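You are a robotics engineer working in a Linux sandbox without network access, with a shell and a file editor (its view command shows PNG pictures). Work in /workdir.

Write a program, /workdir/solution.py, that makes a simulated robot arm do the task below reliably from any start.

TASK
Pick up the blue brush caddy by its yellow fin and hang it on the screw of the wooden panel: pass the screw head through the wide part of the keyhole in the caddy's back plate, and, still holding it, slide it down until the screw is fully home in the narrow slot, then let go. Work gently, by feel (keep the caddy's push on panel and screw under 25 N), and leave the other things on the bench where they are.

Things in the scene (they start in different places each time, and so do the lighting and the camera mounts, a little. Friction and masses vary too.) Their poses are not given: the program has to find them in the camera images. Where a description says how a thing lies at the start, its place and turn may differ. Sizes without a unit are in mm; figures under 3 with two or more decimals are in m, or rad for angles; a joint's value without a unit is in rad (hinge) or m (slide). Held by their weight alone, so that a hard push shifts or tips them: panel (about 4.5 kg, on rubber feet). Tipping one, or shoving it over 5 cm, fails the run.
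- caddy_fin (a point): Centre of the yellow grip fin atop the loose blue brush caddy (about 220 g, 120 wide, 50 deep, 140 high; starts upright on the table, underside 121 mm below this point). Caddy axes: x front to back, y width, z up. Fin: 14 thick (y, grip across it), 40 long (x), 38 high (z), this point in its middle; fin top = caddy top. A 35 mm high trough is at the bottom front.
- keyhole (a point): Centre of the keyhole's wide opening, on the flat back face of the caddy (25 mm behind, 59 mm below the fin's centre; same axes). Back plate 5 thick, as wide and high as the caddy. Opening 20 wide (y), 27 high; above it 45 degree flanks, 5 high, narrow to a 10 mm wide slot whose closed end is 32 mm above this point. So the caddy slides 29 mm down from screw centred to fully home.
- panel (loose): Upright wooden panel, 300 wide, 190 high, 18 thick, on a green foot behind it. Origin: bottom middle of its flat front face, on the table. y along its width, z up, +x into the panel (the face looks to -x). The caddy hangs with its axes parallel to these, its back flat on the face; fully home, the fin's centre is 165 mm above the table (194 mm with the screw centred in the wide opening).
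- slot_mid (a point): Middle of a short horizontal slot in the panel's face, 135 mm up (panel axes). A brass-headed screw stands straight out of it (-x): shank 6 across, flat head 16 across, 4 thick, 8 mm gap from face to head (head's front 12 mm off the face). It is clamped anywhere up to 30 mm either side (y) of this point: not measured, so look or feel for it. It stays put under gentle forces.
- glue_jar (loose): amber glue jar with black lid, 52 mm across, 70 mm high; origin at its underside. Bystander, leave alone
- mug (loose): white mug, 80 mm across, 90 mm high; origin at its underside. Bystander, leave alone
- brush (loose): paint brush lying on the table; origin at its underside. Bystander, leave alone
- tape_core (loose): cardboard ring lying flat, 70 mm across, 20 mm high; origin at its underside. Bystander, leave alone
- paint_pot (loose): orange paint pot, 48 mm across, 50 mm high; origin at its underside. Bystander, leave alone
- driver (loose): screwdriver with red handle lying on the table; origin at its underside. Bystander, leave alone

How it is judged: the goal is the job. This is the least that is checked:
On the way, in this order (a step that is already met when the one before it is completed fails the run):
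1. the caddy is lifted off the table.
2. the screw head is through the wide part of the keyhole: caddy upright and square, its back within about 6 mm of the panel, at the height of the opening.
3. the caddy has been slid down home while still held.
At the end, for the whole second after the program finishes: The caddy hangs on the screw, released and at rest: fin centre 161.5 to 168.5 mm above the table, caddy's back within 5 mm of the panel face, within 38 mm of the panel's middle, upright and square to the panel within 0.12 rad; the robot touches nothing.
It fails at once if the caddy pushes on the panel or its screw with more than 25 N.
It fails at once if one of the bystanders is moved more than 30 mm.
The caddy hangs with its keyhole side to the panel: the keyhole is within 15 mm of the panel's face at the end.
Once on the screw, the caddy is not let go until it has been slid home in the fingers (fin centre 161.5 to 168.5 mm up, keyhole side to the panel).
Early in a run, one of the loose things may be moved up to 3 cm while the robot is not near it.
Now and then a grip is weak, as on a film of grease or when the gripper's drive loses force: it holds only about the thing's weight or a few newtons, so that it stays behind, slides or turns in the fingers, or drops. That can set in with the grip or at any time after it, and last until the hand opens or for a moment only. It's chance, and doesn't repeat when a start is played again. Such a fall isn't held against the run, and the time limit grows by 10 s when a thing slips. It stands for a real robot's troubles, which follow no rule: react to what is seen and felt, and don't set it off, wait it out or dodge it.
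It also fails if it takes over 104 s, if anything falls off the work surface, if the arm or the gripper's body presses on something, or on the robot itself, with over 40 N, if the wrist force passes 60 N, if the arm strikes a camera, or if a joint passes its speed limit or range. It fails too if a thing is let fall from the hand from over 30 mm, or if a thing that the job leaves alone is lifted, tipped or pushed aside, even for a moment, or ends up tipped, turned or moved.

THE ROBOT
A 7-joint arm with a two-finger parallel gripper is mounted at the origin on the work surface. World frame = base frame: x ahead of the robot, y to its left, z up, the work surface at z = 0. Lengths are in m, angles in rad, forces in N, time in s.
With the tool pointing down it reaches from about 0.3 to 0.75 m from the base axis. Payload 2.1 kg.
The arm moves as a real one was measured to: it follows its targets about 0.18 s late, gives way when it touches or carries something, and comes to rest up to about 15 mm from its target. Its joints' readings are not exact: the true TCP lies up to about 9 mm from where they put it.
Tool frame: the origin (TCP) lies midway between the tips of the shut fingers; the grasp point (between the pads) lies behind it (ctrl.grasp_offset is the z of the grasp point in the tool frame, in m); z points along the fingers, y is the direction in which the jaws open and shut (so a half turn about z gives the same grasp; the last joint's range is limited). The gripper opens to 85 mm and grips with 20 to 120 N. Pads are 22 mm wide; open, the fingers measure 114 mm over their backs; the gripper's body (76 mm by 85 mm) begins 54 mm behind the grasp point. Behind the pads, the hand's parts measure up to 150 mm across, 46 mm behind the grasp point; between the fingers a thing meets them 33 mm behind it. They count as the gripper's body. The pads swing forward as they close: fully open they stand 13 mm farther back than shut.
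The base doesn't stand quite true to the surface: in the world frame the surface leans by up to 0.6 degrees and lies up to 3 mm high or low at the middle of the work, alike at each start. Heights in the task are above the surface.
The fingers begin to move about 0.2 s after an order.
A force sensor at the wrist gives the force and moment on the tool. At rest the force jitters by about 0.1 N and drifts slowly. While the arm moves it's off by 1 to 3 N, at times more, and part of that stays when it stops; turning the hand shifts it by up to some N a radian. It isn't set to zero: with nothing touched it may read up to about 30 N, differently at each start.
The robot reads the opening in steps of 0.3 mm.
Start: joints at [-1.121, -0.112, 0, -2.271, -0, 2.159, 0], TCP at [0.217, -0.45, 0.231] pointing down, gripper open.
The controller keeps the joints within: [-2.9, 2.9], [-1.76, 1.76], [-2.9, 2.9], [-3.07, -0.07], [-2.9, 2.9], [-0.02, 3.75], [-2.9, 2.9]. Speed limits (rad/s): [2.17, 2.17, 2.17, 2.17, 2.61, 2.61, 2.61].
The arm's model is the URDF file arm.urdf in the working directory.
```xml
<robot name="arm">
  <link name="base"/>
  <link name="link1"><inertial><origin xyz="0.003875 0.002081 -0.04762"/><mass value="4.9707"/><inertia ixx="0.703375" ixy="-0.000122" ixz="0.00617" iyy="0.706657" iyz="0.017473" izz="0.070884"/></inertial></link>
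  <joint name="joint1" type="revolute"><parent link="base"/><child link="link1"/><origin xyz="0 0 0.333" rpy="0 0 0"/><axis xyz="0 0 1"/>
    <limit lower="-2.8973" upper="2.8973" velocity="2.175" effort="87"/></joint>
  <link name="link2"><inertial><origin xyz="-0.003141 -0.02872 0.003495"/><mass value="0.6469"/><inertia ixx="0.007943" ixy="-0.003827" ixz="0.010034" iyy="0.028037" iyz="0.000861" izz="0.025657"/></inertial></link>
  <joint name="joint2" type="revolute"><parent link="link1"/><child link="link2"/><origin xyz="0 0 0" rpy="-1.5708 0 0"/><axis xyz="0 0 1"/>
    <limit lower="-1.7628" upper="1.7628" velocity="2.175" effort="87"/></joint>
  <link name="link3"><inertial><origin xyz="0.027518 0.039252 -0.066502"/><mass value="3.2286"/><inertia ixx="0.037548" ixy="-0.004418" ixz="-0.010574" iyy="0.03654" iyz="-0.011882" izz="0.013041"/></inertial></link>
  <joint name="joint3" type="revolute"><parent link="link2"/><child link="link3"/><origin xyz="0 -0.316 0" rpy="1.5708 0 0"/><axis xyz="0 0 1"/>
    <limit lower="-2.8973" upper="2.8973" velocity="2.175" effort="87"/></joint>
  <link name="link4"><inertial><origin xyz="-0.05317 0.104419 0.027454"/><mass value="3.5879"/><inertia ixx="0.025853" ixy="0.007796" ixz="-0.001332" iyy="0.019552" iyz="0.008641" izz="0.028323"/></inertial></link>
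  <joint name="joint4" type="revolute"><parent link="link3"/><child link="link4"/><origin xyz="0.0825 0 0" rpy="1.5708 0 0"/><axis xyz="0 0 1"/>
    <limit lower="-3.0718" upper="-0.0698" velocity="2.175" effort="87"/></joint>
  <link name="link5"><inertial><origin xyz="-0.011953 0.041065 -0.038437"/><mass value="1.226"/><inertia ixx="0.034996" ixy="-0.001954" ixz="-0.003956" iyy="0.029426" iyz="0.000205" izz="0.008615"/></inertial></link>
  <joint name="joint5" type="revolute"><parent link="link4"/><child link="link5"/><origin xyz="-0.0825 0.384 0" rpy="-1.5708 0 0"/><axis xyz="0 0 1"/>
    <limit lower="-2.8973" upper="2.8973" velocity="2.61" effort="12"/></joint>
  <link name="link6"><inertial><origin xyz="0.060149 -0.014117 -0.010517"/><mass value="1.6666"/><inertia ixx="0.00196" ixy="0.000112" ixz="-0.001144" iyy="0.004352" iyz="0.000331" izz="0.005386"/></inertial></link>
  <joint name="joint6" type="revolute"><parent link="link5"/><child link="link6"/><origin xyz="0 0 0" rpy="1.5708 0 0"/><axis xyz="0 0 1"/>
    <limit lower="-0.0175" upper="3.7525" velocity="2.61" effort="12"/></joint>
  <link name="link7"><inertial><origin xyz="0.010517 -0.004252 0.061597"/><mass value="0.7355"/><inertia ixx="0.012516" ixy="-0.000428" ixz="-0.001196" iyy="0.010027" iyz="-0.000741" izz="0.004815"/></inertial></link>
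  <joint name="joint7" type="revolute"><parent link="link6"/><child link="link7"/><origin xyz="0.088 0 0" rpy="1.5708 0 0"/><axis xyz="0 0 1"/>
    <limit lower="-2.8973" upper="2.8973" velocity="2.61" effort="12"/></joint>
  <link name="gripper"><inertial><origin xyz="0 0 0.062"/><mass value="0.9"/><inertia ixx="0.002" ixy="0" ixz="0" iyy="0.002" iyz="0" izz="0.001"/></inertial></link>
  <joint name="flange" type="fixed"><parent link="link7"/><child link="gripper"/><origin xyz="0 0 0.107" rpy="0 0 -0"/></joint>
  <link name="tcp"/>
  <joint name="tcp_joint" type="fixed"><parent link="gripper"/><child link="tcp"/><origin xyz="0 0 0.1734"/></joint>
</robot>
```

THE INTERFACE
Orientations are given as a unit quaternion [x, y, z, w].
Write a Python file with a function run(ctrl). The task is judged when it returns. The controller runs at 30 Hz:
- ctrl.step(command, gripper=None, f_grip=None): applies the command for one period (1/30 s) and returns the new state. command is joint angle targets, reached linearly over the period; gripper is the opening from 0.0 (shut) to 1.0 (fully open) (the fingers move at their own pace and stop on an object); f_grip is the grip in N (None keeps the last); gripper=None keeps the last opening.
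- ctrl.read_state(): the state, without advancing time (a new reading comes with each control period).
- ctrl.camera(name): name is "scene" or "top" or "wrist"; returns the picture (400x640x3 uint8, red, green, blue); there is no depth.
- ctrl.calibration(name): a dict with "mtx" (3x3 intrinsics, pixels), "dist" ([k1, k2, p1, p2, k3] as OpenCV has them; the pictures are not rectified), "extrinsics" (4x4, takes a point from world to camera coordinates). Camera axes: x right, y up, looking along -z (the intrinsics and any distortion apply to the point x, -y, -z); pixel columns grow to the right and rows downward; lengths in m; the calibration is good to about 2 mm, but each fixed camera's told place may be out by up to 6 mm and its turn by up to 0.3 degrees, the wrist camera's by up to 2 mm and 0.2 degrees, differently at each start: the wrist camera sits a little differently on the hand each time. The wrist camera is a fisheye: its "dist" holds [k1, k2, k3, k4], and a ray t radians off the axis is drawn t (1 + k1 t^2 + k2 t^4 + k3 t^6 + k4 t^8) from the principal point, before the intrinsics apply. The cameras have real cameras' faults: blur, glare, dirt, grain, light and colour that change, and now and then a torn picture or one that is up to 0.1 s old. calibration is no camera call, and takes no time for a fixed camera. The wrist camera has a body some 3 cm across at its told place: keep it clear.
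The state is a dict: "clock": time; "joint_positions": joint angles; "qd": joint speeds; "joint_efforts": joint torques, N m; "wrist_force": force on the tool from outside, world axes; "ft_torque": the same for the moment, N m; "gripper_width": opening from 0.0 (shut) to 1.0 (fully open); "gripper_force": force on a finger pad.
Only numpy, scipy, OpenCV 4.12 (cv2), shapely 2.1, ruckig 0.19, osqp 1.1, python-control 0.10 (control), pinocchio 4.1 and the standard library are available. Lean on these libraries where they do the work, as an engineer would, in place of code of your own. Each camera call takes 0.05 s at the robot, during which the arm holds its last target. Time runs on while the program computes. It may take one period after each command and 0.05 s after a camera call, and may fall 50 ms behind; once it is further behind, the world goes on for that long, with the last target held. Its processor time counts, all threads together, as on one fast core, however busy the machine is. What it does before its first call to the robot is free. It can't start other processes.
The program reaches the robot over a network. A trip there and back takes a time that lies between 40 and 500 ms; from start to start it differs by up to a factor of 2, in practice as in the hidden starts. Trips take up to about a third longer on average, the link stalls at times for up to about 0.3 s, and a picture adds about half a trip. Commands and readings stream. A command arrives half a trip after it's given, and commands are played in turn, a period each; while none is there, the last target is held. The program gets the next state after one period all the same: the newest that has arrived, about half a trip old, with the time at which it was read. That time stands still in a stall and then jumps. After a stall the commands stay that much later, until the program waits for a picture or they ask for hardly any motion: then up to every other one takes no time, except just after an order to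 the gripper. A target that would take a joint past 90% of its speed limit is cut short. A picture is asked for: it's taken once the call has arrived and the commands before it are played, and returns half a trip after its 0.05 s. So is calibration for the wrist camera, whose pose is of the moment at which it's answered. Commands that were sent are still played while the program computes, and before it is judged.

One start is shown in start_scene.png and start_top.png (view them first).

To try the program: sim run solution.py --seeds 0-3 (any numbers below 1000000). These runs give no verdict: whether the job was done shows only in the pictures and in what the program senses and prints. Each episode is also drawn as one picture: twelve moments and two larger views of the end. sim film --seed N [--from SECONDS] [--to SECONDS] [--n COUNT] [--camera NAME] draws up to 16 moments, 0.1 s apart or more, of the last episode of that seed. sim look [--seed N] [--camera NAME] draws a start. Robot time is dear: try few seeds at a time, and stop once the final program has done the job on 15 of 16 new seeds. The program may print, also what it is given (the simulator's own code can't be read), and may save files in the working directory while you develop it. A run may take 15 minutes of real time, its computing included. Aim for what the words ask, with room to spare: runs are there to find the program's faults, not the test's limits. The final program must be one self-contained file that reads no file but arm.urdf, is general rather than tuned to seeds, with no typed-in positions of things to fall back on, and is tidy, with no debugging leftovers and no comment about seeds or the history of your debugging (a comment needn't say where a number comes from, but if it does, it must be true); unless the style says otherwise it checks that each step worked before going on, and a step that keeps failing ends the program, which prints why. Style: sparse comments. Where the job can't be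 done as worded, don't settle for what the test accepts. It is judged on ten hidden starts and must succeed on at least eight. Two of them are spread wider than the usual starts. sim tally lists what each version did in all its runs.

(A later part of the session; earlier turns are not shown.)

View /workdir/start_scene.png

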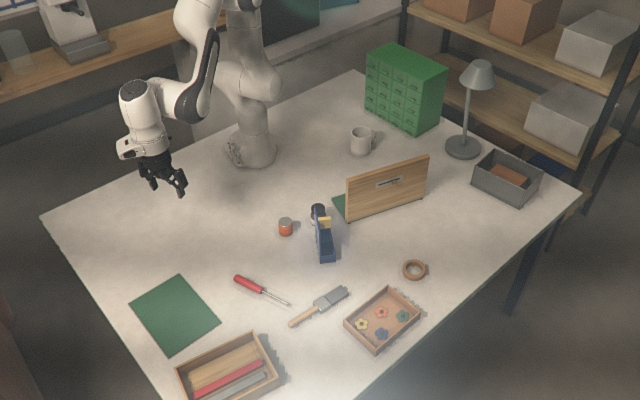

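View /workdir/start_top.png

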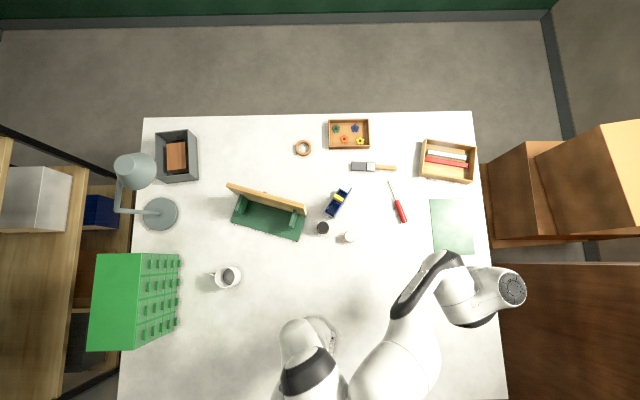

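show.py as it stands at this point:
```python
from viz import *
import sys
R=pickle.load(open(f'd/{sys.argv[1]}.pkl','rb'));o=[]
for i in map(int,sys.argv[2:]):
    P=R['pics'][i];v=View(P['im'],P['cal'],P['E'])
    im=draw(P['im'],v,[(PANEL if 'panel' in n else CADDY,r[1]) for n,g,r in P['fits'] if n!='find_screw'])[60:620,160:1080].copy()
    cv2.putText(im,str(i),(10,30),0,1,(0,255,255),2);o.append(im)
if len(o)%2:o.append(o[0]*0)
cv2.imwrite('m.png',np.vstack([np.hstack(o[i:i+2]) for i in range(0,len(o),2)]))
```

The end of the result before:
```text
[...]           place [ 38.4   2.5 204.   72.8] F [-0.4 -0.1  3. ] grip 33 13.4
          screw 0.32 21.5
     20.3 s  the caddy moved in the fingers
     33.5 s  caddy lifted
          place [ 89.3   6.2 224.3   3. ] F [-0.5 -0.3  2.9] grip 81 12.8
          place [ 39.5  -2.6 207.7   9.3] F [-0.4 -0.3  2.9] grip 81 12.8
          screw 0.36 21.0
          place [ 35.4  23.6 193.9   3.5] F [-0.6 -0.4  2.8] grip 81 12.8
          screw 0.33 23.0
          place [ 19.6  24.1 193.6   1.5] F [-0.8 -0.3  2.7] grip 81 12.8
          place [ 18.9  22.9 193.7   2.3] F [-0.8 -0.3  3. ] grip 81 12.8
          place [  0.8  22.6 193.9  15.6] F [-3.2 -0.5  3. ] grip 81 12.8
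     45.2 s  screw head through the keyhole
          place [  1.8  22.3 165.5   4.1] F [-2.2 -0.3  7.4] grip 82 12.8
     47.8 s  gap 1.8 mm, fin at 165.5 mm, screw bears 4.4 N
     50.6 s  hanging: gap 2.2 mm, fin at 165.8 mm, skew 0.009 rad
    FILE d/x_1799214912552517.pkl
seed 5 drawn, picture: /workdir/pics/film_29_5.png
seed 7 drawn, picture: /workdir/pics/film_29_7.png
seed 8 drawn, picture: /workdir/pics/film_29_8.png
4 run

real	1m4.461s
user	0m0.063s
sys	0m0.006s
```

```bash
cd /workdir; grep -E "^seed . *:|#| s  " log1 | awk '/^seed/{p=($2~/^[0258]:/)} p' | cut -c1-110; python show.py b2 10 11 14 15
```

View /workdir/m.png

```text
seed 0: ran (49.09 s, 1.84 s of it while the program computed)
       #0 3.6 free_caddy q=0.94 [ 561.3 -157.5  127.8][1403.2   22.1   -6.6]
       #1 5.4 free_caddy q=0.94 [ 570.9 -143.   127.9][1402.8   21.9   -7.7]
       #2 6.9 free_caddy q=0.89 [ 571.3 -143.2  128.4][1402.8   23.7   -6.5]
       #3 9.6 free_caddy q=0.79 [ 571.5 -142.   128.3][1403.1   21.8   -5. ]
       #4 10.8 held_caddy q=0.81 [ 1.2 -1.1 -0.7][ 4.4 -1.6  2.2]
       #5 12.2 held_caddy q=0.81 [ 1.2 -1.1 -0.6][ 4.3 -1.5  2.2]
     12.2 s  caddy lifted
       #6 15.6 held_caddy q=0.78 [ 1.5 -1.2 -5.9][ 1.5 28.3  0.1]
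       #6 15.6 panel q=0.81 [609.4 159.3   1.1][2313.7   24.6    3.1]
     15.6 s  the caddy moved in the fingers
       #7 21.2 free_caddy q=0.90 [586.3  -3.6 127.8][2269.    23.5    6.4]
       #8 22.9 free_caddy q=0.94 [586.5  -4.  128. ][2267.8   23.4    6.7]
       #9 24.8 free_caddy q=0.85 [586.4  -2.5 127.8][2270.4   21.6    5.2]
       #10 26.5 free_caddy q=0.77 [586.3  -1.3 127.6][2271.6   20.6    4.4]
       #11 27.8 held_caddy q=0.76 [ 0.9 -1.2  0.6][ 1.8 -0.3 -1.1]
       #12 29.2 held_caddy q=0.77 [ 0.9 -1.2  0.7][ 2.2 -0.9 -1.6]
     29.2 s  caddy lifted
       #13 31.7 held_caddy q=0.79 [ 0.9 -1.1  0.8][ 2.1 -0.8 -0.5]
       #13 31.7 panel q=0.81 [609.4 159.3   1.1][2313.7   24.6    4.3]
       #14 34.2 held_caddy q=0.65 [ 0.9 -1.1  0.7][ 0.1 -2.7  1.8]
       #14 34.2 panel q=0.84 [610.6 159.1   3.5][2321.4   23.4   12.1]
       #15 35.9 held_caddy q=0.66 [ 1.1 -1.1  0.4][5.3 0.9 1.6]
       #15 35.9 panel q=0.87 [611.  160.    3.7][2313.1   24.1   -0.7]
       #16 38.8 held_caddy q=0.76 [ 1.2 -1.1  0.5][5.2 4.8 5.3]
       #16 38.8 panel q=0.79 [611.1 160.6   4. ][2322.7   22.4   11.9]
       #17 40.2 held_caddy q=0.69 [ 1.2 -1.2  0.6][4.4 6.7 7.1]
       #17 40.2 panel q=0.80 [611.1 160.3   4.1][2321.7   22.6   16.2]
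       #18 42.0 held_caddy q=0.58 [ 0.9 -1.2  1. ][ 1.3 22.9  7.6]
       #18 42.0 panel q=0.77 [611.1 160.9   4.3][2316.5   18.4    6.1]
     42.0 s  screw head through the keyhole
       #19 44.6 held_caddy q=0.78 [ 0.4 -1.2  1. ][-2.2 22.8  7.1]
       #19 44.6 panel q=0.71 [611.1 161.6   5.2][2318.1   21.7    3.7]
     44.6 s  gap 3.0 mm, fin at 165.3 mm, screw bears 4.2 N
       #20 47.6 free_caddy q=0.68 [615.5 130.4 170.8][2315.7   13.8    0.2]
     47.6 s  hanging: gap 4.0 mm, fin at 165.2 mm, skew 0.009 rad
seed 2: ran (65.38 s, 2.18 s of it while the program computed)
       #0 4.4 free_caddy q=0.80 [ 671.5 -195.1  129. ][-1923.    -19.9    11.3]
       #1 6.2 free_caddy q=0.76 [ 671.5 -194.3  128.6][-1922.6   -22.5    12.3]
       #2 7.9 free_caddy q=0.76 [ 671.8 -193.2  128.8][-1921.4   -20.4    12. ]
       #3 9.3 held_caddy q=0.74 [-1.4 -0.8  0.4][ 0.5  5.2 -1.3]
       #4 10.9 held_caddy q=0.78 [-1.5 -0.9 -0. ][-0.9  3.5 -0.2]
     10.9 s  caddy lifted
       #5 15.2 held_caddy q=0.89 [-1.3 -0.8  0.4][0.5 5.  0.7]
       #5 15.2 panel q=0.81 [572.3 159.8  -0.3][2357.4   22.6    0.7]
       #6 17.8 held_caddy q=0.81 [-1.3 -0.6  0.2][ 1.1  5.5 -0.7]
       #6 17.8 panel q=0.87 [573.9 159.8   2.5][2357.5   21.4   -5.8]
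       #7 19.2 held_caddy q=0.82 [-1.3 -0.7  0.2][0.5 4.5 0.4]
       #7 19.2 panel q=0.84 [574.  160.3   3. ][2357.5   22.1   -8.2]
       #8 22.1 held_caddy q=0.91 [-1.2 -0.7  0.4][ 0.3  7.1 -0. ]
       #8 22.1 panel q=0.78 [574.  160.7   3.2][2359.5   21.    -7.1]
       #9 24.5 held_caddy q=0.92 [-1.2 -0.7  0.5][ 0.4  7.3 -0.5]
       #9 24.5 panel q=0.80 [574.  160.6   3.1][2359.2   21.    -7.1]
       #10 26.4 held_caddy q=0.95 [-1.3 -0.7  0.7][ 0.6 16.9  1.2]
       #10 26.4 panel q=0.82 [573.8 161.3   3.4][2362.1   18.4   -3.6]
     26.4 s  screw head through the keyhole
       #11 28.9 held_caddy q=0.00 [-1.3 -0.7  0.7][ 0.6 16.9  1.2]
       #12 29.2 held_caddy q=0.00 [-1.3 -0.7  0.7][ 0.6 16.9  1.2]
       #13 29.4 held_caddy q=0.00 [-1.3 -0.7  0.7][ 0.6 16.9  1.2]
     29.4 s  cannot make out the caddy in the hand
       #14 38.0 free_caddy q=0.85 [610.8 115.7 126.4][2360.2   23.5    4.6]
       #15 39.6 free_caddy q=0.86 [611.1 115.1 126.4][2358.4   23.6    4.3]
       #16 41.3 free_caddy q=0.87 [610.6 116.3 126.3][2361.2   22.6    3.1]
       #17 43.0 free_caddy q=0.77 [610.1 117.4 126.2][2363.3   24.8    4. ]
       #18 44.5 held_caddy q=0.77 [ 1.3 -0.7  0.8][ 1.8  3.  -0.8]
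       #19 46.0 held_caddy q=0.80 [ 1.3 -0.7  0.5][ 0.6  1.6 -1.4]
     46.0 s  caddy lifted
       #20 48.9 held_caddy q=0.85 [ 1.4 -0.7  0.7][-0.5  4.8 -0.3]
       #20 48.9 panel q=0.80 [573.7 158.6   1.4][2358.4   25.5    3.4]
       #21 50.8 held_caddy q=0.74 [ 1.4 -0.7  0.6][1.  4.7 0.9]
       #21 50.8 panel q=0.83 [573.8 159.5   2.6][2358.    21.9   -2.6]
       #22 52.5 held_caddy q=0.72 [ 1.4 -0.7  0.6][0.6 3.7 0.6]
       #22 52.5 panel q=0.84 [573.7 160.1   2.8][2357.5   22.    -7.6]
       #23 55.3 held_caddy q=0.83 [ 1.4 -0.7  0.8][-0.1  6.4 -0.1]
       #23 55.3 panel q=0.81 [573.9 160.7   3.1][2359.4   20.9   -7.8]
       #24 56.5 held_caddy q=0.83 [ 1.4 -0.7  0.8][ 0.1  7.1 -0.6]
       #24 56.5 panel q=0.76 [574.  160.6   3.2][2359.2   21.3   -7.6]
       #25 58.4 held_caddy q=0.76 [ 1.2 -0.8  1.1][-0.3 19.5 -0.3]
       #25 58.4 panel q=0.77 [573.8 161.2   3.4][2361.6   19.3   -4.7]
     58.4 s  screw head through the keyhole
       #26 60.8 held_caddy q=0.86 [ 0.7 -0.8  1.1][-2.6 19.3 -0.6]
       #26 60.8 panel q=0.68 [573.4 161.6   3.5][2361.7   20.2   -1.8]
     60.8 s  gap 2.6 mm, fin at 166.0 mm, screw bears 4.2 N
       #27 63.9 free_caddy q=0.67 [587.4 139.5 169.7][2361.2   16.    -1.5]
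     63.9 s  hanging: gap 3.5 mm, fin at 165.7 mm, skew 0.004 rad
seed 5: ran (29.29 s, 1.23 s of it while the program computed)
       #0 4.2 free_caddy q=0.86 [ 611.4 -223.5  127.6][-2441.2    -9.2    21.9]
       #1 6.0 free_caddy q=0.85 [ 611.4 -222.5  127.5][-2439.6   -10.7    21.7]
       #2 8.5 free_caddy q=0.83 [ 611.6 -221.6  127.7][-2437.1    -9.6    20.8]
       #3 9.7 held_caddy q=0.82 [-0.8 -1.1  0.2][ 0.8  2.3 -1.8]
       #4 11.1 held_caddy q=0.91 [-0.8 -1.1 -0. ][ 1.  -0.1 -1.1]
     11.1 s  caddy lifted
       #5 14.8 held_caddy q=0.86 [-0.6 -0.9  0.1][ 2.3  0.4 -2. ]
       #5 14.8 panel q=0.77 [535.9 190.4  -0.1][2473.7   21.1    1.3]
       #6 17.3 held_caddy q=0.67 [-0.5 -0.7  0. ][ 5.5  2.3 -7.2]
       #6 17.3 panel q=0.83 [536.9 190.5   1.6][2481.3   21.1    8.1]
       #7 19.0 held_caddy q=0.71 [-0.6 -0.7  0.2][ 4.7  0.7 -4.6]
       #7 19.0 panel q=0.77 [536.4 189.3   2.3][2481.6   22.1   14. ]
       #8 20.4 held_caddy q=0.82 [-0.5 -0.9  0.2][1.2 6.1 1.3]
       #8 20.4 panel q=0.72 [537.1 189.8   3.7][2476.7   22.3    1.3]
       #9 22.3 held_caddy q=0.68 [-0.8 -1.   0.8][ 0.2 18.7  0.8]
       #9 22.3 panel q=0.72 [536.2 190.6   2.3][2479.6   17.4    5.7]
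     22.3 s  screw head through the keyhole
       #10 24.8 held_caddy q=0.98 [ 0.6 -1.  -0.5][ -0.6 -41.4   0.9]
       #10 24.8 panel q=0.70 [536.3 190.7   4.3][2479.3   23.2    1. ]
     24.8 s  gap -2.5 mm, fin at 164.8 mm, screw bears 4.1 N
       #11 27.8 free_caddy q=0.89 [572.1 196.6 168.7][2476.1  -30.4   -0.4]
     27.8 s  hanging: gap 0.4 mm, fin at 165.2 mm, skew 0.054 rad
seed 8: ran (52.15 s, 2.15 s of it while the program computed)
       #0 5.8 free_caddy q=0.88 [618.6 -72.7 126.5][-163.1  -10.8  -21.9]
       #1 7.7 free_caddy q=0.78 [618.8 -71.8 126.4][-162.4   -9.5  -23. ]
       #2 10.2 free_caddy q=0.80 [618.8 -70.9 126. ][-162.7  -11.3  -22.8]
       #3 11.4 held_caddy q=0.80 [ 0.4  0.1 -1.1][ 1.3 -2.5  1.1]
       #4 12.8 held_caddy q=0.85 [ 0.4  0.1 -1.2][ 1.3 -4.7  1.7]
     12.8 s  caddy lifted
       #5 18.1 held_caddy q=0.86 [ 0.5  0.2 -1.7][-0.2 16.2 -1. ]
       #5 18.1 panel q=0.82 [532.4 243.2  -0.9][2773.4   19.5    5.2]
       #6 20.3 held_caddy q=0.80 [ 0.   0.2 -3.1][-2.4 81.3  1.4]
       #6 20.3 panel q=0.88 [534.1 243.4   2.8][2778.1   18.1    8.9]
     20.3 s  the caddy moved in the fingers
       #7 25.8 free_caddy q=0.83 [591.1 218.8 126.9][2768.9   22.     9.5]
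       #8 27.6 free_caddy q=0.87 [591.3 218.7 126.8][2770.3   23.1    7.1]
       #9 29.3 free_caddy q=0.82 [590.7 219.8 126.4][2771.2   21.3    7.4]
       #10 30.9 free_caddy q=0.77 [590.2 220.9 126.4][2771.    21.5    8.3]
       #11 32.1 held_caddy q=0.78 [1.  0.2 0.8][-2.   1.3 -0.6]
       #12 33.5 held_caddy q=0.73 [ 1.   0.3 -0.8][ 0.8 35.1 -2.4]
     33.5 s  caddy lifted
       #13 36.3 held_caddy q=0.85 [ 1.   0.3 -0.8][ 0.2 35.8 -1.4]
       #13 36.3 panel q=0.73 [534.1 241.6   1.4][2774.    22.3   10.7]
       #14 38.3 held_caddy q=0.78 [ 1.   0.2 -0.7][-0.7 36.5  1.5]
       #14 38.3 panel q=0.87 [534.6 242.8   3. ][2777.5   19.7    7.1]
       #15 40.0 held_caddy q=0.78 [ 1.   0.1 -0.6][-0.2 36.4  2.3]
       #15 40.0 panel q=0.89 [534.1 244.1   2.8][2778.7   18.6   12.1]
       #16 41.5 held_caddy q=0.77 [ 1.1  0.2 -0.5][ 1.2 36.5  2.4]
       #16 41.5 panel q=0.86 [534.  244.5   3. ][2778.6   18.7   12.7]
       #17 43.4 held_caddy q=0.72 [ 1.   0.2 -0.7][ 0.9 35.6  1.4]
       #17 43.4 panel q=0.83 [534.  244.4   3.2][2779.1   19.5   12.1]
       #18 45.2 held_caddy q=0.73 [ 1.   0.1 -0.1][-1.  46.1  0. ]
       #18 45.2 panel q=0.87 [533.7 245.1   3.3][2778.7   16.1   10.4]
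     45.2 s  screw head through the keyhole
       #19 47.8 held_caddy q=0.70 [ 0.5  0.1 -0.3][-4.5 46.  -0.5]
       #19 47.8 panel q=0.75 [533.4 245.4   4. ][2779.6   18.5    9.7]
     47.8 s  gap 1.8 mm, fin at 165.5 mm, screw bears 4.4 N
       #20 50.6 free_caddy q=0.76 [548.6 216.4 170.4][2779.9   13.     2.7]
     50.6 s  hanging: gap 2.2 mm, fin at 165.8 mm, skew 0.009 rad
```

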